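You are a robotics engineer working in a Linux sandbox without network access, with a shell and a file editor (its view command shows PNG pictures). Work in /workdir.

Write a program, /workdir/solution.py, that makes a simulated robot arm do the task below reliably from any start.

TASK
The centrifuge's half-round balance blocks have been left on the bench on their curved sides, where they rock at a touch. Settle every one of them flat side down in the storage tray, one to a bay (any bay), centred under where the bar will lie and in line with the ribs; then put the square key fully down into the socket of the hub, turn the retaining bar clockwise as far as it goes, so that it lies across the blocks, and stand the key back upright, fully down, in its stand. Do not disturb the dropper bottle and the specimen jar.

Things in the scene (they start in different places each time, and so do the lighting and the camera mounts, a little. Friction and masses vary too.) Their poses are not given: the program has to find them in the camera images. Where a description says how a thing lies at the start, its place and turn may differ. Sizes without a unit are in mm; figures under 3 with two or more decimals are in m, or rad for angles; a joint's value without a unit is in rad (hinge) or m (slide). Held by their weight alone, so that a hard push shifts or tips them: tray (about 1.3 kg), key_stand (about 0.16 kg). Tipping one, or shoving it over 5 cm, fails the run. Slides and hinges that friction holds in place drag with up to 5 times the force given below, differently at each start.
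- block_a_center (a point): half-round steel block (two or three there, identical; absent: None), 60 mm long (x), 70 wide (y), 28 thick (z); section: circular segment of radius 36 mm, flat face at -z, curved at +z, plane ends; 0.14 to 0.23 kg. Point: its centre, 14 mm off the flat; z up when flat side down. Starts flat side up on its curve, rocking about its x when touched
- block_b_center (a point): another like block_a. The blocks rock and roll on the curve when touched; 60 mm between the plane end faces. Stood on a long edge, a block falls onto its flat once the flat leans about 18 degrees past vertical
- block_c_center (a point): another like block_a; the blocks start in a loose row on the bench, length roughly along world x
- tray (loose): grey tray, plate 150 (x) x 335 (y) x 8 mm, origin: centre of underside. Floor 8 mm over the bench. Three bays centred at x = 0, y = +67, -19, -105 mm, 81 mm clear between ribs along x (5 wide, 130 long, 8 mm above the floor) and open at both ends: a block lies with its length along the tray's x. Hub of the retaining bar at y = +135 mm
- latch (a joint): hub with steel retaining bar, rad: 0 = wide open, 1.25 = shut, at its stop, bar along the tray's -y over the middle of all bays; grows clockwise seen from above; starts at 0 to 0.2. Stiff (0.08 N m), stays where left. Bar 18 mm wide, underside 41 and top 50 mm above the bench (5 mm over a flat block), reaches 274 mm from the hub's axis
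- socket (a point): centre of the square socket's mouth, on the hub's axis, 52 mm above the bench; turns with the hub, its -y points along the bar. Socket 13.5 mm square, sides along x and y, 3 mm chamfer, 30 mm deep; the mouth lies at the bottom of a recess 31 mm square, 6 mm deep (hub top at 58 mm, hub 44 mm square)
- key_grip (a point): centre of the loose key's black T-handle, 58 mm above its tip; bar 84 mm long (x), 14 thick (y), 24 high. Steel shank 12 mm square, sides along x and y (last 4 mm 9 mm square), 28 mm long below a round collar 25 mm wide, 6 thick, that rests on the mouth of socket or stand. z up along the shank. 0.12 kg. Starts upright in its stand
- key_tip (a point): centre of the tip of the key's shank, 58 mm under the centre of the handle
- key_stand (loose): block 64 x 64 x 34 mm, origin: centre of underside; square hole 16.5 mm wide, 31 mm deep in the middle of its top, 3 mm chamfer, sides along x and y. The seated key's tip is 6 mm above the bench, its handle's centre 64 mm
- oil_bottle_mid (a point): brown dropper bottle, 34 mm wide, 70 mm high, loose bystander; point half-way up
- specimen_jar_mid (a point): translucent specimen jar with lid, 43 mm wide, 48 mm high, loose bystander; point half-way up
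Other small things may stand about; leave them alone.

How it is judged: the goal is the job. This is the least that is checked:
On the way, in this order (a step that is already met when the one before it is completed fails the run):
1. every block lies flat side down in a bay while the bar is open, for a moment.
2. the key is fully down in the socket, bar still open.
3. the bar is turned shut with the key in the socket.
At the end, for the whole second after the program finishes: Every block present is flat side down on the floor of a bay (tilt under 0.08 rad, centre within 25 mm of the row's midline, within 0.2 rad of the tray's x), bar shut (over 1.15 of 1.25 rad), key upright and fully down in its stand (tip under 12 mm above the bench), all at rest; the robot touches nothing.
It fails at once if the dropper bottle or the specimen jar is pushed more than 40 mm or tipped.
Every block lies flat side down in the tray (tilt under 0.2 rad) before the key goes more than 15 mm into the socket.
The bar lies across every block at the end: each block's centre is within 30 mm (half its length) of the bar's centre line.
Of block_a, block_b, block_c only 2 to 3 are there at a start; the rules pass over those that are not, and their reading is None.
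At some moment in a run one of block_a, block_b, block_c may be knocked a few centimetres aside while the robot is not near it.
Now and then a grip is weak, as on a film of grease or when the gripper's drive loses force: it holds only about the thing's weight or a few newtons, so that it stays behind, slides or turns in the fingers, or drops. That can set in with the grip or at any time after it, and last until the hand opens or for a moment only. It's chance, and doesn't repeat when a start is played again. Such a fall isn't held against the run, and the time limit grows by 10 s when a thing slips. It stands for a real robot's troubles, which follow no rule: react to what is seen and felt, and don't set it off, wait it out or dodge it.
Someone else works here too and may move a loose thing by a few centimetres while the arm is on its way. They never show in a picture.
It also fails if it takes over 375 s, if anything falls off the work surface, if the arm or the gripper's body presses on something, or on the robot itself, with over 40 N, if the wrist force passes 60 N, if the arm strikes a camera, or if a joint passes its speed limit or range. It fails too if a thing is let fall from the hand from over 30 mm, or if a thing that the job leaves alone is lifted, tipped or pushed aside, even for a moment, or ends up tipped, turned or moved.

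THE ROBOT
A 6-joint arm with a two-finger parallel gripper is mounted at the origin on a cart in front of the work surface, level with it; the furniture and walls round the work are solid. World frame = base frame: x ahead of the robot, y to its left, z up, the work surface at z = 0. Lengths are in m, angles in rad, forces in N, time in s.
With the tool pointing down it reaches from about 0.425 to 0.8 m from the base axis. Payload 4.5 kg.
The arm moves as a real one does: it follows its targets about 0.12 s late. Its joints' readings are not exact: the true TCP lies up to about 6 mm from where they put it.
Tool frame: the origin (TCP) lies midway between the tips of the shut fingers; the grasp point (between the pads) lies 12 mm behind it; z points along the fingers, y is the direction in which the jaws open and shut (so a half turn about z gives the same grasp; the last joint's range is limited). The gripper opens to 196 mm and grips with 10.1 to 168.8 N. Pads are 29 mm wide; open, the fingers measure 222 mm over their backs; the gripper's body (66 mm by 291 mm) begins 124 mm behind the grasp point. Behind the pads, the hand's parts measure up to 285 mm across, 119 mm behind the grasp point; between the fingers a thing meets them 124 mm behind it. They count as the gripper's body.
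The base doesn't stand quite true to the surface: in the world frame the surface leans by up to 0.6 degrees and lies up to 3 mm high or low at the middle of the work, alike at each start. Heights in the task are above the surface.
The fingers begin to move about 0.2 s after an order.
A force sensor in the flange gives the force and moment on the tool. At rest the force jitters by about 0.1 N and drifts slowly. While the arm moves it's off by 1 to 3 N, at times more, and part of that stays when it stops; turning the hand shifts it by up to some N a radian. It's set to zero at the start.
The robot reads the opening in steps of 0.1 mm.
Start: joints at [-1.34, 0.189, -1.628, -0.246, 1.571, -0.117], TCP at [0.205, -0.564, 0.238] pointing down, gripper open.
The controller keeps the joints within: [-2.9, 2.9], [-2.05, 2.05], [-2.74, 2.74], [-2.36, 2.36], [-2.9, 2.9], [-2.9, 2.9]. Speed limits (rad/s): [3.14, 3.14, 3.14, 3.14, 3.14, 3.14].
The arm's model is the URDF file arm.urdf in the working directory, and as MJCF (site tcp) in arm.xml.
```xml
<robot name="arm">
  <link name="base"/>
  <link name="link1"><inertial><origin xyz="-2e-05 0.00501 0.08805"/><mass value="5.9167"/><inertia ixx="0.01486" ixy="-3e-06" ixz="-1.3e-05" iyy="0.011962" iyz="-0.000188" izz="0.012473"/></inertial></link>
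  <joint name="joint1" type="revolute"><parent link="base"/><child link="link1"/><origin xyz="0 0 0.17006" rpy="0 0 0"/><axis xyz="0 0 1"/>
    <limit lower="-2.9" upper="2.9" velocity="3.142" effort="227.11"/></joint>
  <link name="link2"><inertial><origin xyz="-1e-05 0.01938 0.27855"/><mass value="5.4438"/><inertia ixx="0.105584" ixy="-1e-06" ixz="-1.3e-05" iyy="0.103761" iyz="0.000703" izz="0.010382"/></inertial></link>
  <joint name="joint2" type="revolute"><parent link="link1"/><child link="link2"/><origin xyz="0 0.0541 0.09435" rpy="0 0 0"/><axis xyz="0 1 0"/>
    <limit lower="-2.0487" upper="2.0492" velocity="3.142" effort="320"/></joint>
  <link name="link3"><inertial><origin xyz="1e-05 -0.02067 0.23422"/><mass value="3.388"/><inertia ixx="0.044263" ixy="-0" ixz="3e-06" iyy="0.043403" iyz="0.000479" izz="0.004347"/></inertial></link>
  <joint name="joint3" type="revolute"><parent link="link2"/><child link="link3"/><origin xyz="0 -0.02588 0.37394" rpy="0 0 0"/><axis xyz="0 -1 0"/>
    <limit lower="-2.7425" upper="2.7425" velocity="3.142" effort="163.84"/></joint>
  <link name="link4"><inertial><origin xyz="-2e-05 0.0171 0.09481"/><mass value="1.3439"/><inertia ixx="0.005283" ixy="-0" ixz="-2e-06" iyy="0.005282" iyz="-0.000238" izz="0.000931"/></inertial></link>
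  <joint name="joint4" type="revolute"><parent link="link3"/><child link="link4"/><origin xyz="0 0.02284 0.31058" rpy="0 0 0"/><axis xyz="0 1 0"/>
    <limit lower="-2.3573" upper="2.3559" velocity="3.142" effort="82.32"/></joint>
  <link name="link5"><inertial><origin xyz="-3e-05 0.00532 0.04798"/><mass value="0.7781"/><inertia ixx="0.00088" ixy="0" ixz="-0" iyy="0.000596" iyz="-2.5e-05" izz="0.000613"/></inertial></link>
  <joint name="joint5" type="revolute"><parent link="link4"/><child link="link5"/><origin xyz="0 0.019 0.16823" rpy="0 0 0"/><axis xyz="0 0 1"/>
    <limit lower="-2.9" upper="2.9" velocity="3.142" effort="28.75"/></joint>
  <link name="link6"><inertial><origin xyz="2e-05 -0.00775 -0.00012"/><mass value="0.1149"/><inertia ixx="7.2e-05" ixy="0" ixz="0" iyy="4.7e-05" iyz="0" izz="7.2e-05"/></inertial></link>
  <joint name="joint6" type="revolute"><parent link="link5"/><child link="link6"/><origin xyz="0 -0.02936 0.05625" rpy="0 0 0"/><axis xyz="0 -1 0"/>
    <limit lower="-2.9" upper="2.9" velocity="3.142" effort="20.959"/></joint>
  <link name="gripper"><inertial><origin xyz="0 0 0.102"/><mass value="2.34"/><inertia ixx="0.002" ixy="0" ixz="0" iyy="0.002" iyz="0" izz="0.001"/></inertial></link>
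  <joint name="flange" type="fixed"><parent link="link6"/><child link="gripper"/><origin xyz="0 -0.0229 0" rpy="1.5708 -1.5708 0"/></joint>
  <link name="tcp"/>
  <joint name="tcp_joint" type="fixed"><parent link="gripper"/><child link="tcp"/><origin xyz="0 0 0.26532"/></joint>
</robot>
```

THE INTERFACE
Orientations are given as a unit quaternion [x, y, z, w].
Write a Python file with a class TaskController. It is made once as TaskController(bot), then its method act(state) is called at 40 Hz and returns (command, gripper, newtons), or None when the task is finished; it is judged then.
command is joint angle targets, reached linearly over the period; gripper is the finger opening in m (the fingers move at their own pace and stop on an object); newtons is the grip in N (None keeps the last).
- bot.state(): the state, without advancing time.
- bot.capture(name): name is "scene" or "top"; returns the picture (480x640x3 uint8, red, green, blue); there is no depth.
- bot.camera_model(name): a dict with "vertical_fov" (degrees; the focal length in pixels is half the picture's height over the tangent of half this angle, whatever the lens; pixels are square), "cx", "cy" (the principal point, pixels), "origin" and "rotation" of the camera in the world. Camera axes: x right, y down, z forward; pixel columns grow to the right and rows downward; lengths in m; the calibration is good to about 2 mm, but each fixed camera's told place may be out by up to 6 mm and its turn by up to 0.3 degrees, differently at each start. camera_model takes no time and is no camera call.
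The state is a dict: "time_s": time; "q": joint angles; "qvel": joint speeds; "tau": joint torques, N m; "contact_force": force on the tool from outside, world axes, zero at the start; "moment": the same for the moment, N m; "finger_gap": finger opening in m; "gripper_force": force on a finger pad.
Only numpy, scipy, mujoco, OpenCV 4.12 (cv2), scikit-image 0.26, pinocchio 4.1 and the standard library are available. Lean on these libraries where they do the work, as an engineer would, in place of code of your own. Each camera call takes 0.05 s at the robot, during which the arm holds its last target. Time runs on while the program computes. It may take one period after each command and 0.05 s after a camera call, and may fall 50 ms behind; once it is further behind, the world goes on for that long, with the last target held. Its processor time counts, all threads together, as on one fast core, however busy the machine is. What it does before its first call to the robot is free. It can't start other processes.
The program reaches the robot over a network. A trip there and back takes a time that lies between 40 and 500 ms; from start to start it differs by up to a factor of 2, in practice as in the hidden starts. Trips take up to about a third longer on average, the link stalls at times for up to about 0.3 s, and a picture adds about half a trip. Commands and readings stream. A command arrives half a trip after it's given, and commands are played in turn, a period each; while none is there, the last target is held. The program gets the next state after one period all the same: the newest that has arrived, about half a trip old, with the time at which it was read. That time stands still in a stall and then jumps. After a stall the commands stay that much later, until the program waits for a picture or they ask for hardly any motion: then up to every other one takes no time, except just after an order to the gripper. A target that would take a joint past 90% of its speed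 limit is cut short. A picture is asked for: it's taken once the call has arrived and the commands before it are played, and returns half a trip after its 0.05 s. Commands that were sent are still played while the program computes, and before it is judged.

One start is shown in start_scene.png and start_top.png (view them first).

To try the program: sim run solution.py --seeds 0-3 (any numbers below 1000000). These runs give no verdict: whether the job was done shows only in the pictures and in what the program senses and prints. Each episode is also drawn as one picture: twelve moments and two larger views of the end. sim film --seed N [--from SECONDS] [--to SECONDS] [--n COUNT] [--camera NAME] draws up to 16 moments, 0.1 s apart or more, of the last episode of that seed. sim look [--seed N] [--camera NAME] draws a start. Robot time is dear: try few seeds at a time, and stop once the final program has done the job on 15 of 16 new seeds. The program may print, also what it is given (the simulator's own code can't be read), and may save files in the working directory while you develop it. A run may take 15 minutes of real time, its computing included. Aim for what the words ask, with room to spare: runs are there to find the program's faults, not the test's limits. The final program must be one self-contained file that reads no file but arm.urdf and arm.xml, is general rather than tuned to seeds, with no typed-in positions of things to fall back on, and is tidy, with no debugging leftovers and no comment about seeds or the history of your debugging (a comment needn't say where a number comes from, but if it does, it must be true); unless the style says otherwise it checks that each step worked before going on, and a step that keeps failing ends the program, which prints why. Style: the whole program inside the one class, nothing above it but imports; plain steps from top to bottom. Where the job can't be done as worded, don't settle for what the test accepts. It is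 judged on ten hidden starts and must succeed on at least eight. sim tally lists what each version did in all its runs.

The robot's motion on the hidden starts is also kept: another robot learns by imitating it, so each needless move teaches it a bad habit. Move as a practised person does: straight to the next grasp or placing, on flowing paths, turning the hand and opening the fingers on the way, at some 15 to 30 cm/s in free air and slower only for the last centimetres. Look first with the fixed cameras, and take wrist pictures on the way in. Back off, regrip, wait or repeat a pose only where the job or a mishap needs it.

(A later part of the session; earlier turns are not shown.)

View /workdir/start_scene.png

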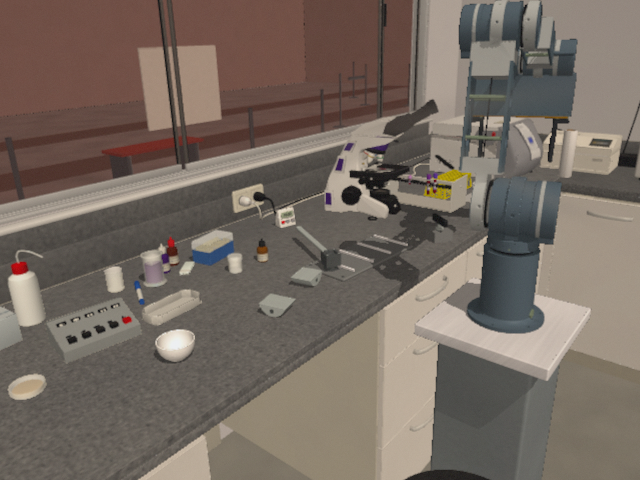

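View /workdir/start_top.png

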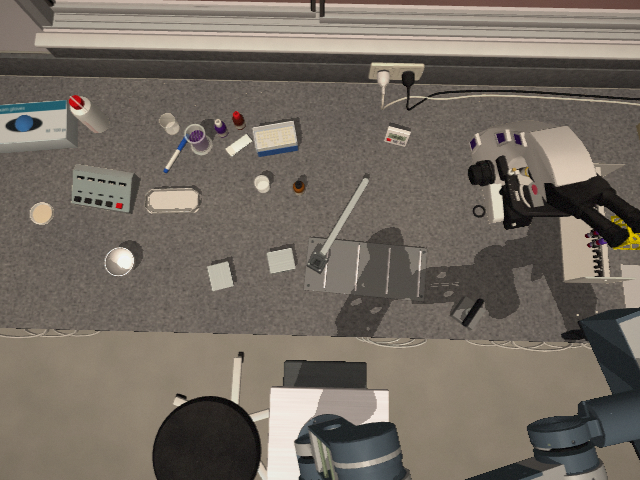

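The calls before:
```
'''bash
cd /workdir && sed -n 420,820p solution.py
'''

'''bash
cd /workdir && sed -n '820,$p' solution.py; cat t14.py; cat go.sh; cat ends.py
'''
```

```text
            self.find_bar(self.top)
            if any(thing.lost or not thing.checked for thing in things):
                raise self.Mishap("something is not seen where it should be")
            if self.tray.bar > .06:
                yield from self.shut_bar()
            elif not all(map(self.stowed, self.blocks)):
                yield from self.stow_blocks()
            elif self.key.floor == 0:
                return
            yield from self.return_key()
        raise self.Mishap("things do not stay put")

    # ---------------------------------------------------------------- parts of steps

    def hover_over(self, block):
        """Bring the open hand over a block. One that lies on its flat is looked at from beside it, on the way."""
        def over(height):
            return self.over(block.pose, block.floor + height)

        if block.kind == "flat up":
            yield from self.travel_to(block, lambda: over(.05), .09)
            return
        yield from self.travel_to(block, lambda: self.vantage(*self.tcp(over(.1)), over(.1), [block], .2), .09)
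        yield from self.glide(self.route(over(.05)))

    def travel_to(self, thing, goal, gap=None):
        """Go to a pose over a thing and look again from there; follow the thing if it has been moved."""
        for _ in range(4):
            before = thing.pose
            yield from self.glide(self.route(goal(), gap=gap))
            yield from self.look_again(thing)
            if np.hypot(*(thing.pose - before)[:2]) < .008 and abs(thing.pose[2] - before[2]) < .1:
                return
        raise self.Mishap(f"the {thing.kind} does not stay put")

    def look_from_aside(self, things):
        """Move the hand just out of the top camera's sight of the things, and look."""
        tip, turn = self.tcp(self.q)
        height = max(tip[2], .13 + (self.held.hold if self.held else 0))
        yield from self.glide(self.route(self.vantage(np.r_[tip[:2], height], turn, self.q, things, .3)))
        yield from self.look_again()

    def step_aside(self):
        """Swing the arm out of the top camera's picture of the bench, to the nearer side."""
        goal = self.home.copy()
        goal[0] = np.copysign(goal[0], self.q[0])
        goal[5] = self.q[5]
        if np.abs(goal - self.q).max() > .01:
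            yield from self.glide(self.route(goal, least_height=.17))
        yield from self.wait(.2)

    def grip(self, thing, width):
        """Shut the fingers to just under a thing's width, so that they cannot close over it if it slips."""
        self.gap, self.force, rest = width - .0013, self.FIRM, np.linalg.norm(self.state["contact_force"])
        for _ in range(60):
            yield
            self.check_push(rest)
            if self.state["gripper_force"] > self.FIRM / 2 or self.is_empty(width):
                break
        if self.is_empty(width) or self.state["finger_gap"] > width + .004:
            yield from self.release(width + .035)
            thing.lost = True
            raise self.Mishap(f"the fingers did not close on the {thing.kind} as they should")
        self.held, thing.width, thing.grasp = thing, width, self.q
        thing.tried = thing.sought = False

    def is_empty(self, width):
        return self.state["finger_gap"] < width - .0009 and self.state["gripper_force"] < 1

    def check_grip(self):
        if self.held and self.is_empty(self.held.width):
            thing, self.held = self.held, None
            thing.lost = True
            raise self.Mishap(f"the {thing.kind} slipped out of the fingers")

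    def check_push(self, rest):
        if np.linalg.norm(self.state["contact_force"]) > rest + 30:
            self.q = np.array(self.state["q"])
            raise self.Mishap("the hand met something")

    def release(self, gap):
        self.gap, self.held, before = gap, None, self.state["finger_gap"]
        for _ in range(60):
            yield
            if self.state["finger_gap"] > min(before + .005, gap - .002):
                return
        raise self.Mishap("the fingers do not open")

    def on_tray(self, x, y):
        return np.r_[self.place([(x, y, 0)], self.tray.pose)[0, :2], self.tray.pose[2]]

    def socket(self):
        return self.on_tray(0, self.HUB) + (0, 0, self.tray.bar)

    def move_tray(self, pose):
        """Take a new pose for the tray, and for the blocks that lie on it."""
        places = [(block, self.place_in_tray(block)) for block in self.blocks if block.floor and block is not self.held]
        self.tray.pose = pose
        for block, (x, y, yaw) in places:
            if np.isfinite(y):
                block.pose = self.on_tray(x, y) + (0, 0, yaw)

    def place_in_tray(self, block):
        """A block's place and turn in the tray's frame; far away if it is not on the tray."""
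        x, y, _ = self.place([np.r_[(block.pose - self.tray.pose)[:2], 0]], (0, 0, -self.tray.pose[2]))[0]
        on_tray = abs(x) < .085 and abs(y) < .175
        return x, y if on_tray else np.inf, self.wrap(block.pose[2] - self.tray.pose[2], np.pi)

    def nearest_bay(self, y):
        return min(self.BAYS, key=lambda bay: abs(bay - y))

    def bar_is_open(self):
        return self.tray.bar > self.SHUT - .35

    def slidable(self, block):
        """Whether a block lies on its flat at a bay of its own, about in line or else held down by the bar."""
        x, y, yaw = self.place_in_tray(block)
        bay = self.nearest_bay(y)
        under_bar = not self.bar_is_open() and abs(x) < .065 and np.isfinite(y)
        alone = all(abs(self.place_in_tray(other)[1] - bay) > .043 for other in self.blocks if other is not block)
        return block.kind == "flat down" and alone and (abs(y - bay) < .03 and abs(yaw) < .25 or under_bar)

    def stowed(self, block, within=.009):
        return (block.between_ribs and block is not self.held and not block.lost
                and abs(self.place_in_tray(block)[0]) < within)

    # ---------------------------------------------------------------- where things are

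    @staticmethod
    def thing(kind, pose):
        return SimpleNamespace(
            kind=kind, pose=pose, between_ribs=False,
            floor=0.,                    # how much higher it stands than on the bench, or the key than in its stand
            bias=np.zeros(3),            # its pose in the scene camera less that in the top camera
            score=0., checked=False,     # how well it matched; whether it was seen since it was put down
            lost=False, sought=False,    # not where it was; looked for from close by already
            hold=0., tilt=0.,            # the fingertips' height over its lowest point; the hand's lean
            width=0., grasp=None,        # its width between the fingers; the joints when it was gripped
            tried=False)                 # the key has been taken to the socket with this grip

    def things(self):
        return [thing for thing in (self.tray, self.stand, self.key, *self.blocks) if thing is not self.held]

    def parts(self, thing):
        parts = [(corners + thing.floor * self.UP, shade) for corners, shade in self.shapes[thing.kind]]
        if thing is self.tray:
            parts += [(self.place(corners, (0, self.HUB, thing.bar)), shade) for corners, shade in self.shapes["hub"]]
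        return parts

    def first_survey(self):
        top, scene = self.look("top"), self.look("scene")
        self.tray, self.stand, self.key = (self.thing(kind, None) for kind in ("tray", "stand", "key"))
        self.find_tray(top)
        self.find_key_in_stand(top)
        self.blocks = [self.thing("flat up", pose) for pose, score, _ in self.search(top, "flat up", 5)
                       if score > self.GOOD_FIT["flat up"]][:3]
        if len(self.blocks) < 2:
            raise self.GiveUp("fewer than two blocks are in sight")
        self.clutter = np.zeros(self.bench_grid(0.).shape[:2], np.float32)
        self.map_clutter(top, arm_is_away=True)
        self.first_clutter = self.clutter.copy()
        for thing in (self.tray, self.key, *self.blocks):
            thing.bias = self.fit(scene, self.parts(thing), thing.pose, (.045, .045))[0] - thing.pose
        near = self.stand.pose + self.key.bias * (1, 1, 0)
        self.stand.bias = self.fit(scene, self.parts(self.stand)[:1], near, (.006, .006))[0] - self.stand.pose

    def survey(self, top):
        self.find_tray(top)
        self.find_key(top)
        self.find_blocks(top, self.blocks)

    def find_tray(self, top):
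        """The ribs repeat, so the hub and its bar decide between the matches."""
        if self.tray.pose is None:
            guesses = [pose for pose, _, _ in self.search(top, "tray", 4, np.radians(np.arange(-33, 34, 3)))]
        else:
            guesses = [self.fit(top, self.parts(self.tray)[:-1], self.tray.pose, (.06, .06))[0]]
        matches = []
        for self.tray.pose in guesses:
            self.find_bar(top)
            matches.append((*self.fit(top, self.parts(self.tray), self.tray.pose)[:2], self.tray.bar))
        self.tray.pose, score, self.tray.bar = max(matches, key=lambda match: match[1])
        self.tray.lost = score < self.GOOD_FIT["tray"]
        if self.tray.lost:
            raise self.Mishap("the tray is not in sight")

    def find_bar(self, top):
        """The bar's angle from shut."""
        hub = self.on_tray(0, self.HUB)
        angles = np.arange(-.03, self.SHUT + .05, .005)
        scores = []
        for chunk in np.array_split(angles, 9):
            poses = np.array([(hub[0], hub[1], self.tray.pose[2] + a) for a in chunk])
            points, normals, shades = self.outline(top, self.shapes["hub"], poses[len(poses) // 2])
            scores.append(self.edge_scores(top, self.place(points, poses), normals, shades))
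        self.tray.bar = angles[np.concatenate(scores).argmax()]

    def find_key_in_stand(self, top):
        found = [(pose, score + self.fit(top, self.shapes["stand"][:1], pose)[1])
                 for pose, score, _ in self.search(top, "key", 4)]
        self.key.pose = max(found, key=lambda f: f[1])[0]
        self.stand.pose = self.key.pose.copy()

    def find_key(self, top):
        """After a mishap the key is in the hand, in its stand or in the socket, unless it has fallen."""
        key = self.key
        if self.held is not key:
            places = []
            for key.floor, at, reach in ((0., self.stand.pose, .05), (.018, self.socket(), .003)):
                for turn in np.arange(0, np.pi, np.pi / 8):
                    places.append((*self.fit(top, self.parts(key), at + (0, 0, turn), (reach, reach))[:2], key.floor))
            key.pose, score, key.floor = max(places, key=lambda place: place[1])
            key.lost = self.stand.lost = False
            if score < self.GOOD_FIT["key"]:
                raise self.GiveUp("the key has fallen over")
        self.track(top, self.stand)

    def find_blocks(self, top, missing):
        """Search for blocks either way up: for all of them anywhere, or for a single one near its last place."""
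        guesses = [("flat down", self.on_tray(0, y)) for y in self.BAYS]
        for kind in ("flat up", "flat down"):
            guesses += [(kind, pose) for pose, _, _ in self.search(top, kind, 5, allowed=self.first_clutter == 0)]
        found = [self.thing(kind, pose) for kind, pose in guesses]
        found = [block for block in found if self.track(top, block)]
        if missing is not self.blocks:
            found = [block for block in found if np.hypot(*(block.pose - missing[0].pose)[:2]) < .12]
        blocks = [block for block in self.blocks if block is self.held or all(block is not b for b in missing)]
        taken = [self.socket(), self.stand.pose] + [block.pose for block in blocks if block is not self.held]
        for block in sorted(found, key=lambda b: -b.score):
            if len(blocks) < len(self.blocks) and all(np.hypot(*(block.pose - at)[:2]) > .055 for at in taken):
                block.bias = min(self.blocks, key=lambda b: np.hypot(*(b.pose - block.pose)[:2])).bias
                block.sought = missing is not self.blocks
                blocks.append(block)
                taken.append(block.pose)
        if len(blocks) < len(self.blocks):
            raise self.Mishap("a block is not in sight")
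        self.blocks = blocks
        self.map_clutter(top)

    def look_again(self, thing=None):
        """From close by, make sure of a thing's place, and of all else that the top camera sees."""
        yield from self.wait(.1)
        top = self.look("top")
        self.measure_hand(top)
        in_sight = [other for other in self.things() if self.track(top, other)]
        self.map_clutter(top)
        if thing is None or any(thing is other for other in in_sight):
            return
        if thing.kind == "flat down":
            thing.lost = True
        elif not thing.lost:
            scene, parts = self.look("scene"), self.parts(thing)[:1 if thing is self.stand else None]
            expected = thing.pose + thing.bias
            here = self.fit(scene, parts, expected, steps=1)[1]
            pose, score, seen = self.fit(scene, parts, expected, (.045, .045))
            if seen > .4 and score > here + .05 and np.hypot(*(pose - expected)[:2]) > .01:
                thing.pose, thing.lost = pose - thing.bias, True
            elif thing.kind in ("flat up", "key") and not thing.sought:    # nothing is reached for unseen
                thing.lost = seen < .15 or here < .25
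        if thing.lost:
            raise self.Mishap(f"the {thing.kind} is not seen where it was")

    def track(self, top, thing):
        """Update a thing's pose if the arm leaves enough of it in sight; False if not, or if it is gone."""
        if thing is self.stand and self.key.floor == 0 and self.held is not self.key:
            return False
        if thing.kind.startswith("flat"):
            pose, score, seen = self.fit_block(top, thing)
        else:
            pose, score, seen = self.fit(top, self.parts(thing), thing.pose, (.04, .04))
        if seen < (.35 if thing is self.tray else .7):
            return False
        thing.score, thing.lost, thing.checked = score, score < self.GOOD_FIT[thing.kind], True
        if thing.lost:
            return False
        if thing is self.key and thing.floor == 0:
            self.stand.pose = np.r_[pose[:2], self.stand.pose[2] + self.wrap(pose[2] - self.stand.pose[2], np.pi / 2)]
        if thing is self.tray:
            self.move_tray(pose)
        elif thing is not self.stand or np.hypot(*(pose - thing.pose)[:2]) > .004:    # the key marks its hole better
            thing.pose = pose
        return True

    def fit_block(self, top, block):
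        """Like `fit`, but minding the ribs and which way up the block is."""
        x, y, _ = self.place_in_tray(block)
        block.floor = .008 * np.isfinite(y)
        if not (block.floor and block.kind == "flat down"):
            pose, score, seen = self.fit(top, self.parts(block), block.pose, (.04, .04))
            return pose, score * ((self.shading(top, pose) > .02) == (block.kind == "flat down")), seen
        bay = self.nearest_bay(y)
        if not self.in_sight(top, self.on_tray(x, bay)):
            return block.pose, 0., 0.

        # Between the ribs its shading shows it best; on a rib or at the bay's end, its outline.
        x = self.along_bay(top, bay)
        if not self.lies_in_bay(top, x, bay):
            bar = self.place(self.parts(self.tray)[-1][0], self.tray.pose)
            view = self.masked(top, top.free * self.mask(top, [bar], 1))
            fits = [self.fit(view, self.shapes["on the tray"], block.pose, (.03, .04))]
            if abs(x) > .045:
                fits += [self.fit(view, self.parts(block), self.on_tray(x, bay) + (0, 0, turn), (.03, .02))
                         for turn in (0, -.35, .35)]
            fits = [(pose, score * (self.shading(top, pose) > .03)) for pose, score, _ in fits]
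            pose, score = max(fits, key=lambda fit: fit[1])
            x, y, _ = self.place_in_tray(self.thing(block.kind, pose))
            if score < self.GOOD_FIT[block.kind] or not self.lies_in_bay(top, x, bay, y - bay):
                block.between_ribs, block.floor = False, .008 * np.isfinite(y)
                return pose, score, 1.
        block.between_ribs = True
        return self.on_tray(x, bay), 1., 1.

    def lies_in_bay(self, top, x, bay, aside=0.):
        """Whether a block's curve shows at `x` in a bay, and no rib that it may reach is covered."""
        if abs(x) > .045 or abs(aside) > .007 or self.shading(top, self.on_tray(x, bay)) < .025:
            return False
        ribs = [self.box((x - .025, x + .025), (y - .0025, y + .0025), (.011, .016))
                for y in self.RIBS[1:] if abs(y - bay) < .05 and aside * np.sign(y - bay) > -.0015]
        return all(self.fit(top, [(rib, 1)], self.tray.pose, steps=0)[1] > .2 for rib in ribs)

    def slopes_across(self, top, pose, lengthwise):
        """Relative steps of brightness across a block at `pose`, one row for each place along its length."""
        points = self.box(lengthwise, np.linspace(-.028, .028, 9), [0])
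        points[:, 2] = np.sqrt(.036 ** 2 - points[:, 1] ** 2) - .004
        pixels = self.project(top, self.place(points, pose).reshape(-1, 9, 3))
        return np.diff(np.log(self.sample(top.grey, pixels) + 1)), self.sample(top.free, pixels).min(1)

    def shading(self, top, pose):
        """How fast the brightness changes across a block: hardly on its flat, steadily on its curve."""
        return np.median(np.abs(np.median(self.slopes_across(top, pose, np.linspace(-.022, .022, 7))[0], axis=0)))

    def along_bay(self, top, bay):
        """Where along a bay a block's length of shading is strongest."""
        places = np.arange(-.09, .0901, .001)
        slopes, free = self.slopes_across(top, self.on_tray(0, bay), places)
        means = ndimage.uniform_filter1d(np.clip(slopes, -.15, .15) * free[:, None], 61, axis=0, mode="constant")
        return places[(means[:, :4].sum(1) - means[:, 4:].sum(1)).argmax()]

    def in_sight(self, view, pose):
        """Whether the robot leaves a block or the key at `pose` in sight, with a little of its surroundings."""
        points = self.box(np.linspace(-.04, .04, 5), np.linspace(-.046, .046, 5), [.025])
        return self.sample(view.free, self.project(view, self.place(points, pose))[None]).min() > .99

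    def map_clutter(self, top, arm_is_away=False):
        """Heights to keep clear of: whatever is neither bench, shadow nor a known thing; big things count as tall."""
        pixels = self.project(top, self.bench_grid(.02))
        seen = self.sample(top.free, pixels) > .99
        colour = cv2.GaussianBlur(self.sample(top.image, pixels).astype(np.float32), (0, 0), .8) + 5
        red, green, blue = np.log(colour / np.median(colour[::4, ::4][seen[::4, ::4]], 0)).transpose(2, 0, 1)
        odd = (green > .27) | (green < -.9) | (np.abs(red - blue) > .3)
        if not arm_is_away:    # its shadow may fall anywhere, and its outline is not exact
            seen = ndimage.binary_erosion(seen, iterations=3, border_value=1) & ((green > -.5) | (red - blue > .4))
        unknown = cv2.dilate(self.known_heights(self.things()), np.ones((11, 11))) == 0
        odd = (np.where(seen, odd, self.clutter > 0) & unknown).astype(np.uint8)
        _, labels, stats, _ = cv2.connectedComponentsWithStats(cv2.morphologyEx(odd, cv2.MORPH_CLOSE, np.ones((3, 3))))
        area = stats[:, cv2.CC_STAT_AREA] * self.CELL ** 2
        heights = np.select([area > .018, area > 6e-5], [.35, .075]).astype(np.float32)
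        heights[0] = 0
        self.clutter = heights[labels]

    def known_heights(self, things):
        solids = [(corners, thing.pose) for thing in things for corners, _ in self.parts(thing)]
        solids.append((self.box((-.075, .075), (-.1675, .1675), [.008]), self.tray.pose))
        heights = np.zeros_like(self.clutter)
        for corners, pose in sorted(solids, key=lambda solid: solid[0][:, 2].max()):
            ring = cv2.convexHull(self.cells(self.place(corners, pose))[:, ::-1].astype(np.int32))
            cv2.fillConvexPoly(heights, ring, corners[:, 2].max())
        return heights

    def measure_hand(self, top):
        """See where the hand really is, and refine the errors between arm and camera (a Kalman step)."""
        upright = self.tcp(self.q)[1][2, 2] < -.95
        parts = [(self.box((-.0315, .0315), (-.139, .139), [.009]), 1)] if upright else \
            [(finger, -1) for finger in self.fingers(.11)]
        parts = [(self.on_link(7, corners), shade) for corners, shade in parts]
        centre = np.vstack([corners for corners, _ in parts]).mean(0)
        rows = self.error_rows(self.q, centre)
        view = self.masked(top, self.mask(top, self.robot_solids(self.q)[:5 if upright else 6]))
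        parts = [(corners - centre * (1, 1, 0), shade) for corners, shade in parts]
        pose, score, seen = self.fit(view, parts, np.r_[centre[:2] + rows @ self.errors, 0], (.015, .015), turn=False)
        surprise = pose[:2] - centre[:2] - rows @ self.errors
        along = .006 * self.tcp(self.q)[1][:2, 2]    # shadows blur where the fingers end
        spread = np.linalg.inv(rows @ self.doubt @ rows.T + .0012 ** 2 * np.eye(2) + np.outer(along, along))
        if score > .45 and seen > (.3 if upright else .55) and surprise @ spread @ surprise < 25:
            gain = self.doubt @ rows.T @ spread
            self.errors = self.errors + gain @ surprise
            self.doubt = self.doubt - gain @ rows @ self.doubt
        self.offset[:2] = self.error_rows(self.q, self.tcp(self.q)[0]) @ self.errors

    def error_rows(self, q, point):
        """How far each error shifts a point of the hand in the top camera's world, in x and y."""
        self.tcp(q)
        mujoco.mj_comPos(self.model, self.data)
        jacobian = np.zeros((3, 6))
        mujoco.mj_jac(self.model, self.data, jacobian, None, point, 7)
        ray = point - self.top.origin
        return np.c_[np.eye(2), -ray[:2] / ray[2]] @ np.c_[jacobian, np.eye(3), np.cross(ray, np.eye(3))]

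    # ---------------------------------------------------------------- shapes and pictures

    @staticmethod
```

```text
    @staticmethod
    def box(x, y, z):
        return np.array(list(itertools.product(x, y, z)), float)

    def make_shapes(self):
        """Convex parts as (corners, shade): 1 is brighter than its surroundings, -1 darker, 0 either."""
        box = self.box
        arc = np.linspace(-1.347, 1.347, 9)
        dome = np.array([(x, -.036 * np.sin(a * x / .03), .036 * np.cos(a) - .008) for x in (-.03, .03) for a in arc])
        crown = [0, 0, 1, 1, 1, 1, 0, 0]
        self.shapes = {
            "flat up": [(box((-.03, .03), (-.035, .035), [.028]), 1)],
            "flat down": [(dome, np.array([*crown, 0] * 2))],
            "on the tray": [(dome + .008 * self.UP, np.array([*crown, -1] * 2))],
            "tray": [(box((-.065, .065), (y - .0025, y + .0025), (.011, .016)), 1) for y in self.RIBS],
            "hub": [(box((-.022, .022), (-.022, .022), (.008, .058)), -1),
                    (box((-.009, .009), (-self.BAR, -.022), [.050]), 1)],
            "key": [(box((-.042, .042), (-.007, .007), (.054, .074)), -1)],
            "stand": [(box((-.032, .032), (-.032, .032), (0, .034)), 0),
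                      (box((-.009, .009), (-.009, .009), [.033]), -1)]}
        # For the coarse search, a curve is a stack of ever narrower and brighter strips.
        self.stencils = {**self.shapes, "flat down": [
            (box((-.03, .03), (-half, half), [.02]), shade) for shade, half in enumerate((.035, .029, .022, .014), 1)]}
        ring = [(.07 * np.cos(a), .07 * np.sin(a)) for a in np.arange(12) * np.pi / 6]
        self.links = {
            1: np.array([(x, y, z) for x, y in ring for z in (-.17, .17)]),
            2: np.array([(x, y, z + joint) for x, z in ring for y in (-.06, .09) for joint in (0, .374)]),
            3: box((-.052, .052), (-.09, .03), (-.05, .36)),
            4: box((-.04, .04), (-.02, .058), (-.045, .2)),
            5: box((-.033, .033), (-.055, .045), (.02, .09)),
            7: box((-.035, .035), (-.147, .147), (0, .135))}

    def fingers(self, start):
        """The fingers in the gripper's frame, from `start` to their tips."""
        half = self.state["finger_gap"] / 2
        return [self.box((-.0145, .0145), (side * half, side * (half + .013)), (start, .2653)) for side in (1, -1)]

    def on_link(self, link, points):
        return points @ self.data.xmat[link].reshape(3, 3).T + self.data.xpos[link]

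    @staticmethod
    def place(points, pose):
        """Points of a shape set at one pose (x, y, yaw) or at many."""
        pose = np.asarray(pose, float)[..., None, :]
        c, s = np.cos(pose[..., 2]), np.sin(pose[..., 2])
        x, y, z = np.asarray(points, float).T
        return np.stack(np.broadcast_arrays(pose[..., 0] + c * x - s * y, pose[..., 1] + s * x + c * y, z), -1)

    def look(self, name):
        """A picture with its camera, its relative brightness slopes and a mask of what the robot leaves free."""
        image, camera = self.bot.capture(name), self.bot.camera_model(name)
        view = SimpleNamespace(
            image=image, origin=np.array(camera["origin"]), axes=Rotation.from_quat(camera["rotation"]).as_matrix(),
            focal=240 / np.tan(np.radians(camera["vertical_fov"]) / 2), centre=np.array([camera["cx"], camera["cy"]]))
        view.grey = cv2.GaussianBlur(cv2.cvtColor(image.astype(np.float32), cv2.COLOR_RGB2GRAY), (0, 0), .6)
        level = 32 * (cv2.blur(view.grey, (5, 5)) + 10)
        view.all_slopes = cv2.merge([cv2.Scharr(view.grey, -1, *axis) / level for axis in ((1, 0), (0, 1))])
        view = self.masked(view, self.mask(view, self.robot_solids(self.q)))
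        if name == "top":
            self.top = view
        return view

    def robot_solids(self, q):
        """Solids round the five links of the arm, the gripper's body, the fingers and what they hold."""
        self.tcp(q)
        solids = [*self.links.items(), *[(7, finger) for finger in self.fingers(.13)]]
        if self.held:
            half = self.held.width / 2
            solids.append((7, self.box((-.042, .042), (-half, half), (.24, .27 + self.held.hold))))
        return [self.on_link(link, corners) + self.offset for link, corners in solids]

    @staticmethod
    def masked(view, free):
        return SimpleNamespace(**{**vars(view), "free": free, "slope": view.all_slopes * free[..., None]})

    def mask(self, view, solids, margin=2):
        free = np.ones((480, 640), np.float32)
        for corners in solids:
            cv2.fillConvexPoly(free, cv2.convexHull(np.rint(self.project(view, corners)).astype(np.int32)), 0)
        return cv2.erode(free, np.ones((2 * margin + 1,) * 2))

    @staticmethod
    def project(view, points):
        local = (points - view.origin) @ view.axes
        return (view.centre + view.focal * local[..., :2] / local[..., 2:]).astype(np.float32)

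    @staticmethod
    def sample(layer, pixels):
        return cv2.remap(layer, pixels, None, cv2.INTER_LINEAR)

    def bench_grid(self, z):
        x0, x1, y0, y1 = self.AREA
        x, y = np.meshgrid(np.arange(x0, x1, self.CELL), np.arange(y0, y1, self.CELL), indexing="ij")
        return np.dstack([x, y, np.full_like(x, z)])

    def cells(self, points):
        return np.rint((points[..., :2] - self.AREA[::2]) / self.CELL).astype(int)

    def outline(self, view, parts, pose):
        """Points along the parts' silhouettes, their inward normals in the picture, and their shades."""
        points, normals, shades = [], [], []
        for corners, shade in parts:
            pixels = self.project(view, self.place(corners, pose))
            ring = np.arange(len(corners)) if np.ndim(shade) else cv2.convexHull(pixels, returnPoints=False)[:, 0]
            for a, b, side in zip(ring, np.roll(ring, -1), np.broadcast_to(shade, len(ring))):
                along = pixels[b] - pixels[a]
                length = np.hypot(*along)
                count = int(length / 1.5 + .5)
                points.append(corners[a] + np.outer((np.arange(count) + .5) / max(count, 1), corners[b] - corners[a]))
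                normals += [np.array([-along[1], along[0]]) / max(length, 1e-6)] * count
                shades += [side] * count
        return np.vstack(points), np.array(normals), np.array(shades)

    def edge_scores(self, view, points, normals, shades):
        """How well each set of outline points (sets x points x 3) lies on edges of the picture, up to 1."""
        step = np.einsum("spi,pi->sp", self.sample(view.slope, self.project(view, points)), normals)
        step = np.where(shades == 0, np.abs(step), step * shades)
        return (step / (np.abs(step) + .08)).mean(-1)

    def fit(self, view, parts, pose, reach=None, turn=True, steps=5):
        """Slide and turn a shape onto the edges near `pose`: (pose, score, share of the outline in sight)."""
        pose = np.array(pose, float)
        moves = self.box((0, -1, 1), (0, -1, 1), (0, -1, 1) if turn else [0])
        for sizes in ((.002, .002), (.001, .0005, .00025)):
            points, normals, shades = self.outline(view, parts, pose)
            seen = self.sample(view.free, self.project(view, self.place(points, pose)[None]))[0] > .99
            if seen.sum() < 12:
                return pose, 0., 0.
            points, normals, shades = points[seen], normals[seen], shades[seen]
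            if reach:
                few = slice(0, None, len(points) // 60 + 1)
                spans = [np.arange(-round(r / .003), r / .003 + .5) * .003 for r in reach]
                poses = pose + self.place(self.box(*spans, [0]), (0, 0, pose[2]))
                pose = poses[self.edge_scores(view, self.place(points[few], poses), normals[few], shades[few]).argmax()]
                reach = None
            if not steps:
                return pose, self.edge_scores(view, self.place(points, pose)[None], normals, shades)[0], seen.mean()
            for size in sizes:
                for _ in range(steps):
                    poses = pose + moves * size * (1, 1, 1 / np.hypot(*points[:, :2].T).max())
                    scores = self.edge_scores(view, self.place(points, poses), normals, shades)
                    pose = poses[scores.argmax()]
                    if scores.argmax() == 0:
                        break
        return pose, scores.max(), seen.mean()

    def search(self, view, kind, count, yaws=np.radians(np.arange(0, 180, 10)), allowed=1):
        """The best `count` matches of a shape anywhere within reach, each fitted, best first."""
        parts = self.stencils[kind]
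        corners = np.vstack([corners for corners, _ in parts])
        grid = self.bench_grid(corners[:, 2].mean())
        pixels = self.project(view, grid)
        slopes = np.gradient(cv2.GaussianBlur(np.log(self.sample(view.grey, pixels) + 10), (0, 0), .7))
        slopes = slopes * self.sample(view.free, pixels) / (np.hypot(*slopes) + .08)
        matches = []
        for yaw in yaws:
            half = (np.abs(self.place(corners, (0, 0, yaw))[:, :2]).max(0) / self.CELL).astype(int) + 3
            stencil = np.zeros(4 * (2 * half + 1), np.float32)
            for part, shade in parts:
                cells = 4 * (self.place(part, (0, 0, yaw))[:, :2] / self.CELL + half) + 2
                cv2.fillConvexPoly(stencil, cv2.convexHull(cells[:, ::-1].astype(np.int32)), shade)
            edges = np.gradient(cv2.resize(stencil, None, fx=.25, fy=.25, interpolation=cv2.INTER_AREA))
            matches.append(sum(cv2.filter2D(slope, -1, edge, borderType=cv2.BORDER_CONSTANT)
                               for slope, edge in zip(slopes, edges)) / np.hypot(*edges).sum())
        matches = np.array(matches)
        best = matches.max(0) * allowed * (np.hypot(grid[..., 0], grid[..., 1]) < .8)
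        peaks = np.argwhere((best == cv2.dilate(best, np.ones((21, 21)))) & (best > 0))
        found = [self.fit(view, self.shapes[kind], (*grid[i, j, :2], yaws[matches[:, i, j].argmax()]))
                 for i, j in sorted(peaks, key=lambda cell: -best[tuple(cell)])[:count]]
        return sorted(found, key=lambda match: -match[1])

    # ---------------------------------------------------------------- planning

    def obstacles(self, margin, without=(), tall=.027):
        """A map of heights, with a margin round all things and a margin of its own round tall ones."""
        things = [thing for thing in self.things() if all(thing is not other for other in without)]
        heights = np.maximum(np.minimum(self.clutter, .1), self.known_heights(things))
        size = 2 * round(margin / self.CELL) + 1
        heights = cv2.dilate(heights, cv2.getStructuringElement(cv2.MORPH_ELLIPSE, (size, size)))
        heights[cv2.distanceTransform((self.clutter < .3).astype(np.uint8), cv2.DIST_L2, 3) < tall / self.CELL] = .35
        return np.pad(heights, 1)

    def hand_points(self, gap):
        """Points on the fingers, the gripper's body, the wrist and what is held, in the tool frame."""
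        box, span = self.box, np.linspace
        points = [box((-.0145, .0145), (-gap / 2 - .013, -gap / 2, gap / 2, gap / 2 + .013), -span(0, .12, 9)),
                  box((-.033, 0, .033), span(-.146, .146, 17), (-.131, -.16, -.2, -.265)),
                  box((-.045, .045), (-.045, 0, .045), (-.28, -.35))]
        if self.held is self.key:
            points += [box(span(-.042, .042, 7), [0], [.006]), box((-.006, .006), (-.006, .006), [self.key.hold])]
        elif self.held:
            points.append(box(span(-.035, .035, 5), span(-.03, .03, 4), [.011]))
        return np.vstack(points)

    def clearance(self, heights, points, tip, turn):
        """The least height of the points over the obstacles, for one pose or for many."""
        world = points @ np.swapaxes(turn, -1, -2) + tip[..., None, :]
        cell = np.clip(self.cells(world) + 1, 0, np.array(heights.shape) - 1)
        return (world[..., 2] - heights[cell[..., 0], cell[..., 1]]).min(-1)

    def vantage(self, tip, turn, seed, things, reach):
        """Joints for the pose nearest `tip` that lets the top camera see the things; `seed` if there is none."""
        heights, points = self.obstacles(.02, tall=.11), self.hand_points(.05)
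        span = np.arange(-10, 11) * max(.015, reach / 8)
        for shift in sorted(self.box(span, span, [0]), key=np.linalg.norm):
            if np.linalg.norm(shift) > reach:
                break
            there = self.solve(tip + shift, turn, seed)
            if self.safe(there) and (not shift.any() or self.clearance(heights, points, tip + shift, turn) > .01):
                view = SimpleNamespace(**{**vars(self.top), "free": self.mask(self.top, self.robot_solids(there), 4)})
                if all(self.in_sight(view, thing.pose) for thing in things):
                    return there
        return seed

    def room_to_swing(self, pose, bar):
        """By how much the bar's tip misses the nearest thing on its way to shut, with the tray at `pose`."""
        points = np.vstack([self.bench_grid(0.)[self.clutter + self.first_clutter > 0], *self.snags])
        x, y, _ = self.place(points - self.place([(0, self.HUB, 0)], pose), (0, 0, -pose[2])).T
        on_the_way = np.abs(np.arctan2(x, -y) - bar / 2) < bar / 2 + .04
        return np.hypot(x, y)[on_the_way].min(initial=1.) - self.BAR

    def plan_way(self):
        """The tray's pose after the least pull on the hub that lets the bar pass; its far end trails behind."""
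        tray, heights = self.tray, self.obstacles(.009, without=[self.tray, *self.blocks])
        plate = self.box(np.linspace(-.075, .075, 9), np.linspace(-.1675, .1675, 18), [.009])
        options = [(self.room_to_swing(tray.pose, tray.bar), tray.pose)]
        for x, y, _ in sorted(self.box(np.arange(-14, 1) * .005, np.arange(-2, 5) * .005, [0]), key=np.linalg.norm)[1:]:
            if options[-1][0] > .003:
                break
            hub = self.on_tray(x, self.HUB + y) - (0, 0, x / .28)
            pose = np.r_[self.place([(0, -self.HUB, 0)], hub)[0, :2], hub[2]]
            if np.hypot(*(pose - tray.pose + self.drawn)[:2]) < .042 and \
                    self.clearance(heights, self.place(plate, pose), np.zeros(3), np.eye(3)) >= 0:
                options.append((self.room_to_swing(pose, tray.bar), pose))
        return max(options, key=lambda option: option[0])[1]

    def sites_near(self, block):
        """Spots on the bench within easy reach, those with the least detour to the tray first."""
        centre = np.r_[block.pose[:2], 0.]
        sites = centre + self.box(np.arange(-.18, .19, .03), np.arange(-.12, .45, .04), [0])
        sites = sites[(np.abs(np.hypot(sites[:, 0], sites[:, 1]) - .56) < .12) & (sites[:, 0] > self.AREA[0] + .1)]
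        detour = np.linalg.norm(sites - centre, axis=1) + .7 * np.linalg.norm(sites[:, :2] - self.tray.pose[:2], axis=1)
        return sites[np.argsort(detour)]

    def plan_turn(self, block):
        """The quickest clear way to turn a block over: how to lean at the grasp, where and how to lay it down."""
        heights, sites = self.obstacles(.009, without=[block]), self.sites_near(block)
< truncated lines 248-280 >
...arance(heights, self.hand_points(gap), tip, turn) > .006
                if clear and self.safe(self.solve(tip, turn)):
                    yield tilt, gap, tip, turn
                    break

    def resting_places(self, sites, heights, tilt):
        """For each heading, the first site with room for the block and the leaning hand: (site, tip, turn)."""
        room, hand = self.box(np.linspace(-.065, .065, 9), np.linspace(-.055, .055, 9), [0]), self.hand_points(.1)
        for yaw in np.radians(np.arange(0, 360, 20)):
            turn = self.hand(yaw, tilt)
            near = sites[np.abs(np.sin(yaw - np.arctan2(sites[:, 1], sites[:, 0]))) < .5]
            near = near[self.clearance(heights, room, near, Rotation.from_euler("z", yaw).as_matrix()) >= 0]
            tips = near - self.lean(yaw) * (.012 * np.sin(tilt)) + self.UP * (.008 + .0145 * np.sin(tilt))
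            clear = np.minimum(*(self.clearance(heights, hand, tips + up, turn) for up in (0, self.run_up(yaw))))
            for i in np.flatnonzero(clear > .006)[:1]:
                yield np.r_[near[i, :2], yaw], tips[i], turn

    def run_up(self, yaw):
        """From where the hand comes in to lay a block down."""
        return .024 * self.UP - .025 * self.lean(yaw)

    def route(self, goal, gap=None, least_height=0.):
        """Straight up until clear of what is near, then the lowest arch to `goal` that clears the obstacles."""
        points = np.vstack([self.hand_points(width) for width in {self.state["finger_gap"], gap or self.gap}])
        near = self.obstacles(.009)
        roomy, tight = [(near, .022), (self.obstacles(.033), .006)], [(self.obstacles(.006, tall=.012), .022)]
        (start, turn), end = self.tcp(self.q), self.tcp(goal)[0]
        rise = np.clip(.012 - self.clearance(near, points, start + self.offset, turn), 0, .08)
        higher = np.r_[start[:2], max(start[2] + rise, least_height)]
        start = higher if self.safe(self.solve(higher, turn, self.q)) else start + rise * self.UP
        leg = self.line(self.solve(start, turn, self.q), .12 + least_height / 2)

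        u = np.linspace(0, 1, 31)[:, None]
        blend = u * u * (3 - 2 * u)
        seeds = leg.path[-1] + blend * (goal - leg.path[-1])
        swung, turns = map(np.array, zip(*map(self.tcp, seeds)))
        straight = start + blend * (end - start)
        from_ends = .2 * (np.linalg.norm(end - start) + .1 * np.abs(goal - self.q).max()) * np.c_[blend, 1 - blend]

        def arches(base):
            for lift in np.arange(.02, .3, .02):
                pulls = np.maximum(min(start[2], end[2]) + lift - np.array([start[2], end[2]]), (-.03, .02))
                yield base + self.UP * 3 * u * (1 - u) * ((1 - u) * pulls[0] + u * pulls[1])

        def lack_of_room(tips, maps):
            lack = 0.
            for heights, enough in maps:
                clear = self.clearance(heights, points, tips + self.offset, turns)
                lack += max(0., (np.minimum(enough, (clear[[0, -1]] - .002 + from_ends).min(1)) - clear).max())
            return lack

        # Where the straight way is out of reach, it is bent towards the way that the joints would swing.
        for maps, allowed in ((roomy, 0.), (roomy, .008), (tight, .005), (tight, .02)):
            for bend in (0., .3, .6, 1.):
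                ways = arches(straight + (swung - straight) * (bend, bend, 0))
                tips = next((tips for tips in ways if lack_of_room(tips, maps) <= allowed), [])
                path = [self.solve(*step) for step in zip(tips, turns, seeds)]
                if path and all(map(self.possible, path)):
                    return [leg, SimpleNamespace(path=path, speed=.27, gap=gap, force=None)]
        raise self.Mishap("there is no clear way for the hand")

    def line(self, goal, speed, start=None, arch=0., gap=None, force=None):
        """A straight move of the tool to `goal`, with the finger opening or grip to take on the way."""
        path = [self.q if start is None else start]
        if goal is None:
            raise self.Mishap("a pose is out of reach")
        (tip, turn), (end, end_turn) = self.tcp(path[0]), self.tcp(goal)
        swing = Rotation.from_matrix(end_turn @ turn.T).as_rotvec()
        count = int(np.linalg.norm(end - tip) / .01 + np.linalg.norm(swing) / .1) + 1
        for u in np.linspace(0, 1, count + 1)[1:]:
            path.append(self.solve(tip + u * (end - tip) + 4 * u * (1 - u) * arch * self.UP,
                                   Rotation.from_rotvec(u * swing).as_matrix() @ turn, path[-1]))
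        return SimpleNamespace(path=path, speed=speed, gap=gap, force=force)

    # ---------------------------------------------------------------- kinematics and motion

    @staticmethod
    def wrap(angle, period=2 * np.pi):
        return (angle + period / 2) % period - period / 2

    @staticmethod
    def lean(yaw):
        return np.array([-np.sin(yaw), np.cos(yaw), 0.])

    def hand(self, yaw, tilt=0.):
        """The hand with its jaws along the heading `yaw`, leaning by `tilt` to the left of that heading."""
        c, s = np.cos(yaw), np.sin(yaw)
        across = self.lean(yaw) * np.cos(tilt) - self.UP * np.sin(tilt)
        return np.column_stack([across, (c, s, 0), -self.lean(yaw) * np.sin(tilt) - self.UP * np.cos(tilt)])

    def tcp(self, q):
        self.data.qpos[:] = q
        mujoco.mj_kinematics(self.model, self.data)
        return self.data.site_xpos[0].copy(), self.data.site_xmat[0].reshape(3, 3).copy()

    def solve(self, tip, turn, seed=None):
        """Joints for a tool pose, near `seed` or else with the elbow up; None if there are none."""
        q = np.array(seed if seed is not None else [np.arctan2(tip[1], tip[0]), .3, -1.9, -.5, np.pi / 2, 0.])
        if seed is None:
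            local = self.tcp(q)[1].T @ turn
            q[5] = np.arctan2(local[1, 0] - local[0, 1], local[0, 0] + local[1, 1])
        jacobian, quat, error = np.zeros((6, 6)), np.zeros(4), np.zeros(6)
        for _ in range(20):
            at, now = self.tcp(q)
            error[:3] = tip - at
            mujoco.mju_mat2Quat(quat, (turn @ now.T).ravel())
            mujoco.mju_quat2Vel(error[3:], quat, 1.)
            if np.abs(error).max() < 5e-6:
                if seed is None:
                    q[5] = self.wrap(q[5])
                return q
            mujoco.mj_comPos(self.model, self.data)
            mujoco.mj_jacSite(self.model, self.data, jacobian[:3], jacobian[3:], 0)
            step = np.linalg.solve(jacobian.T @ jacobian + 1e-5 * np.eye(6), jacobian.T @ error)
            q = q + step * min(1., .5 / np.abs(step).max())
        return None

    def aim(self, tip, turn):
        """Joints that put the tool at a place seen by the top camera."""
        q = self.solve(tip, turn)
        return q if q is None else self.solve(tip - np.r_[self.error_rows(q, tip) @ self.errors, 0], turn, q)

    def possible(self, q, margin=0.):
        """Within the joints' ranges, with the wrist away from the base."""
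        if q is None or (np.abs(q[:5]) > self.JOINT_LIMITS[:5] - margin).any():
            return False
        self.tcp(q)
        return np.hypot(*self.data.xpos[4, :2]) > .15 + margin

    def safe(self, q):
        """Possible with room to spare, off the singular poses, and with the wrist well off the bench."""
        return self.possible(q, .04) and np.sin(q[4]) > .3 and q[2] < -.45 and self.data.xpos[4:6, 2].min() > .135

    def over(self, spot, height, tilt=0., period=np.pi, spare=0.):
        """Joints for the hand over a spot (x, y, yaw), its jaws along the yaw or the nearest equal one."""
        aside = 0.
        if self.held:    # how far off centre it was gripped, by what is now known of the errors
            tip, turn = self.tcp(self.held.grasp)
            miss = self.held.pose[:2] - tip[:2] - self.error_rows(self.held.grasp, tip) @ self.errors
            aside = miss @ (-turn[1, 1], turn[0, 1])
        options = [self.aim(np.r_[spot[:2], height] - aside * self.lean(yaw), self.hand(yaw, tilt))
                   for yaw in spot[2] + np.arange(0, 6, period)]
        options = [q for q in options if q is not None and -self.JOINT_LIMITS[5] < q[5] < self.JOINT_LIMITS[5] - spare]
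        if not options:
            raise self.Mishap("a place is out of reach")
        return min(options, key=lambda q: abs(q[5] - self.q[5]))

    def glide(self, *legs):
        """Run through the legs in one smooth move; brake if the load is lost or the hand meets something."""
        legs = [leg for item in legs for leg in (item if isinstance(item, list) else [item])]
        if any(q is None for leg in legs for q in leg.path):
            raise self.Mishap("a path is out of reach")
        path, times = [self.q], [0.]
        for leg in legs:
            leg.begins = times[-1]
            travel = np.linalg.norm(np.diff([self.tcp(q)[0] for q in leg.path], axis=0), axis=1) / leg.speed
            turning = (np.abs(np.diff(leg.path, axis=0)) / self.JOINT_SPEEDS).max(1)
            path += leg.path[1:]
            times += list(times[-1] + np.cumsum(np.maximum(travel, turning) + 1e-6))
        window = np.hanning(int(np.clip(6 + 14 * times[-1], 7, 22)))[1:-1]
        ticks = np.arange(1 - len(window), times[-1] / self.PERIOD + len(window)) * self.PERIOD
        steps = np.column_stack([np.convolve(np.interp(ticks, times, joint), window / window.sum(), "valid")
                                 for joint in np.transpose(path)])
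        at, rate, rest = 0., 1., np.inf
        while at < len(steps) - 1 and rate > 0:
            at = min(at + rate, len(steps) - 1)
            self.q = steps[int(at)] + at % 1 * (steps[int(np.ceil(at))] - steps[int(at)])
            for leg in legs:
                if leg.gap and at * self.PERIOD >= leg.begins:
                    self.gap = leg.gap
                if leg.force and (at - len(window) / 2) * self.PERIOD >= leg.begins:    # when the leg truly begins
                    self.force = leg.force
            yield
            rest = min(rest, np.linalg.norm(self.state["contact_force"]))
            if at * self.PERIOD > .8:    # until then the readings belong to the move before
                self.check_push(rest)
            rate = min(rate + (-.125 if self.held and self.is_empty(self.held.width) else .125), 1.)
        self.check_grip()

    def wait(self, seconds):
        for _ in range(round(seconds / self.PERIOD)):
            yield
from off import *
rng=np.random.default_rng(int(sys.argv[1]) if len(sys.argv)>1 else 0)
def go(t,name,goal,**k):
    t0=time.time()
    try: legs=t.route(goal,**k)
    except t.Mishap as m: print('   FAIL',name,m,t.tcp(t.q)[0],t.tcp(goal)[0]); pickle.dump((i,t.q,goal,[b.pose for b in t.blocks],k),open('fail%d.pkl'%i,'wb')); t.q=goal; return
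    dt=time.time()-t0; P=[q for l in legs for q in l.path]
    F=[t.tcp(q) for q in P]; tips=np.array([f[0] for f in F]); R_=np.array([f[1] for f in F])
    c=t.clearance(t.obstacles(.003),t.hand_points(k.get('gap') or t.gap),tips,R_)[len(legs[0].path):]
    w=min((t.tcp(q),t.data.xpos[4:6,2].min())[1] for q in P)
    jump=np.abs(np.diff(legs[1].path,axis=0)).max(); L=np.linalg.norm(np.diff(tips,axis=0),axis=1).sum()/max(np.linalg.norm(tips[-1]-tips[0]),.1)
    if c.min()<.006 or jump>.3 or w<.12 or dt>.1 or L>2.6 or tips[:,2].max()>.27: print('   ',name,'clear %.3f jump %.2f wrist %.2f dt %.2f L %.1f top %.2f'%(c.min(),jump,w,dt,L,tips[:,2].max()))

    t.q=goal
def gap(t,g): t.gap=g; t.state['finger_gap']=g
for i in [*range(16),*range(200,216),*range(400,440)]:
  try:
    t=T(B(i)); t.first_survey(); print('seed',i,len(t.blocks))
    for b in t.blocks: b.pose=b.pose+rng.normal(0,1,3)*(.008,.015,.15)*(rng.random()<.5)
    a=rng.random()*6.28; t.tray.pose=t.tray.pose+np.array([np.cos(a),np.sin(a),0])*.035*(rng.random()<.7)
    todo=sorted(t.blocks,key=lambda b:np.hypot(*(b.pose-t.tray.pose)[:2]))
    while todo:
        b=next((b for b in todo if t.plan_turn(b)),None)
        if b is None:
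            b=todo[-1]; h=t.obstacles(.075,without=[b]); S=t.sites_near(b); S=S[t.clearance(h,np.zeros((1,3)),S,np.eye(3))>=0]
            if not len(S): print('    NO SITE'); break
            go(t,'over',t.over(b.pose,.05),gap=.09); t.q=t.over(b.pose,.011); t.held=b; b.hold=.011; b.width=.06; b.grasp=t.q; gap(t,.06)
            site=np.r_[S[0,:2],np.arctan2(S[0,1],S[0,0])]; go(t,'open',t.over(site,.026)); t.q=t.over(site,.009); t.held=None; b.pose=site; gap(t,.09)
            if not t.plan_turn(b): print('    STILL no plan'); break
        todo=[x for x in todo if x is not b]; p=t.plan_turn(b)
        go(t,'hover',p.hover,gap=p.gap); gap(t,p.gap)
        q=t.q; go(t,'aside',t.vantage(np.r_[t.tcp(q)[0][:2],.13],t.tcp(q)[1],q,[b],.3)); t.q=q
        h=t.home.copy(); h[0]=np.copysign(h[0],q[0]); h[5]=q[5]; go(t,'home',h,least_height=.17)
        t.q=p.pick; t.held=b; b.width=.06; b.grasp=t.q; gap(t,.06)
        go(t,'land',p.land); t.held=None; b.kind,b.pose='flat down',p.site; t.q=p.rest; gap(t,.1)
        q=t.q; go(t,'aside2',t.vantage(np.r_[t.tcp(q)[0][:2],.13],t.tcp(q)[1],q,[b],.3)); t.q=q
        h=t.home.copy(); h[0]=np.copysign(h[0],q[0]); h[5]=q[5]; go(t,'home2',h,least_height=.17); t.q=q
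        b.tilt=t.best_bay(b)[1]; b.hold=.011+.0145*abs(np.sin(b.tilt)); t.q=t.over(b.pose,b.hold,b.tilt); t.held=b; b.grasp=t.q; gap(t,.06)
        bay=t.best_bay(b)[0]; go(t,'bay',t.over_bay(.02,bay+.02,b.hold+.062,b.tilt)); go(t,'bay2',t.over_bay(0,bay,b.hold+.062,b.tilt)); t.q=t.over_bay(0,bay,b.hold,b.tilt)
        t.held=None; b.pose,b.floor,b.between_ribs=t.on_tray(0,bay),.008,True; gap(t,.084)
    o=t.over_key(.092); go(t,'key',t.vantage(*t.tcp(o),o,t.blocks,.07),gap=.05); t.q=t.over_key(.058); k=t.key; t.held=k; k.width=.014; k.hold=.052; k.grasp=t.q; gap(t,.014)
    go(t,'socket',t.key_over(t.socket(),.075)); t.q=t.key_over(t.socket(),.024); t.q[5]+=t.tray.bar+.1; t.tray.bar=0
    go(t,'stand',t.key_over(t.stand.pose,.05)); t.q=t.key_over(t.stand.pose,.006); t.held=None; gap(t,.05)
    q=t.q; v=t.vantage(np.r_[t.tcp(q)[0][:2],.13],t.tcp(q)[1],q,[*t.blocks,k],.3)
    if v is q: print('    no final vantage')
    go(t,'end',v)
  except (T.Mishap,T.GiveUp) as m: print('    EXC',m,t.tray.pose)
#!/bin/bash
mkdir -p runs; python3 mkdev.py $2; sim run dev.py --seeds $1 > out.txt 2>&1
awk '/^seed [0-9]+:/{s=$2; gsub(":","",s)} /LOG/{system("mv " $4 " runs/s" s ".log")}' out.txt; grep -v LOG out.txt
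import cv2,sys,glob,numpy as np,os
ims=[]
for s in sys.argv[1:]:
    f=max(glob.glob(f'pics/film_*_{s}.png'),key=os.path.getmtime); im=cv2.imread(f)[675:]
    a=cv2.resize(im[130:330,250:450],None,fx=2.2,fy=2.2,interpolation=cv2.INTER_CUBIC); b=cv2.resize(im[130:330,820:1020],None,fx=2.2,fy=2.2,interpolation=cv2.INTER_CUBIC)
    cv2.putText(a,s,(4,20),0,.7,(0,255,255),2); ims.append(np.hstack([a,b]))
while len(ims)%2: ims.append(ims[0]*0)
cv2.imwrite('o0.png',np.vstack([np.hstack(ims[j:j+2]) for j in range(0,len(ims),2)]))
```

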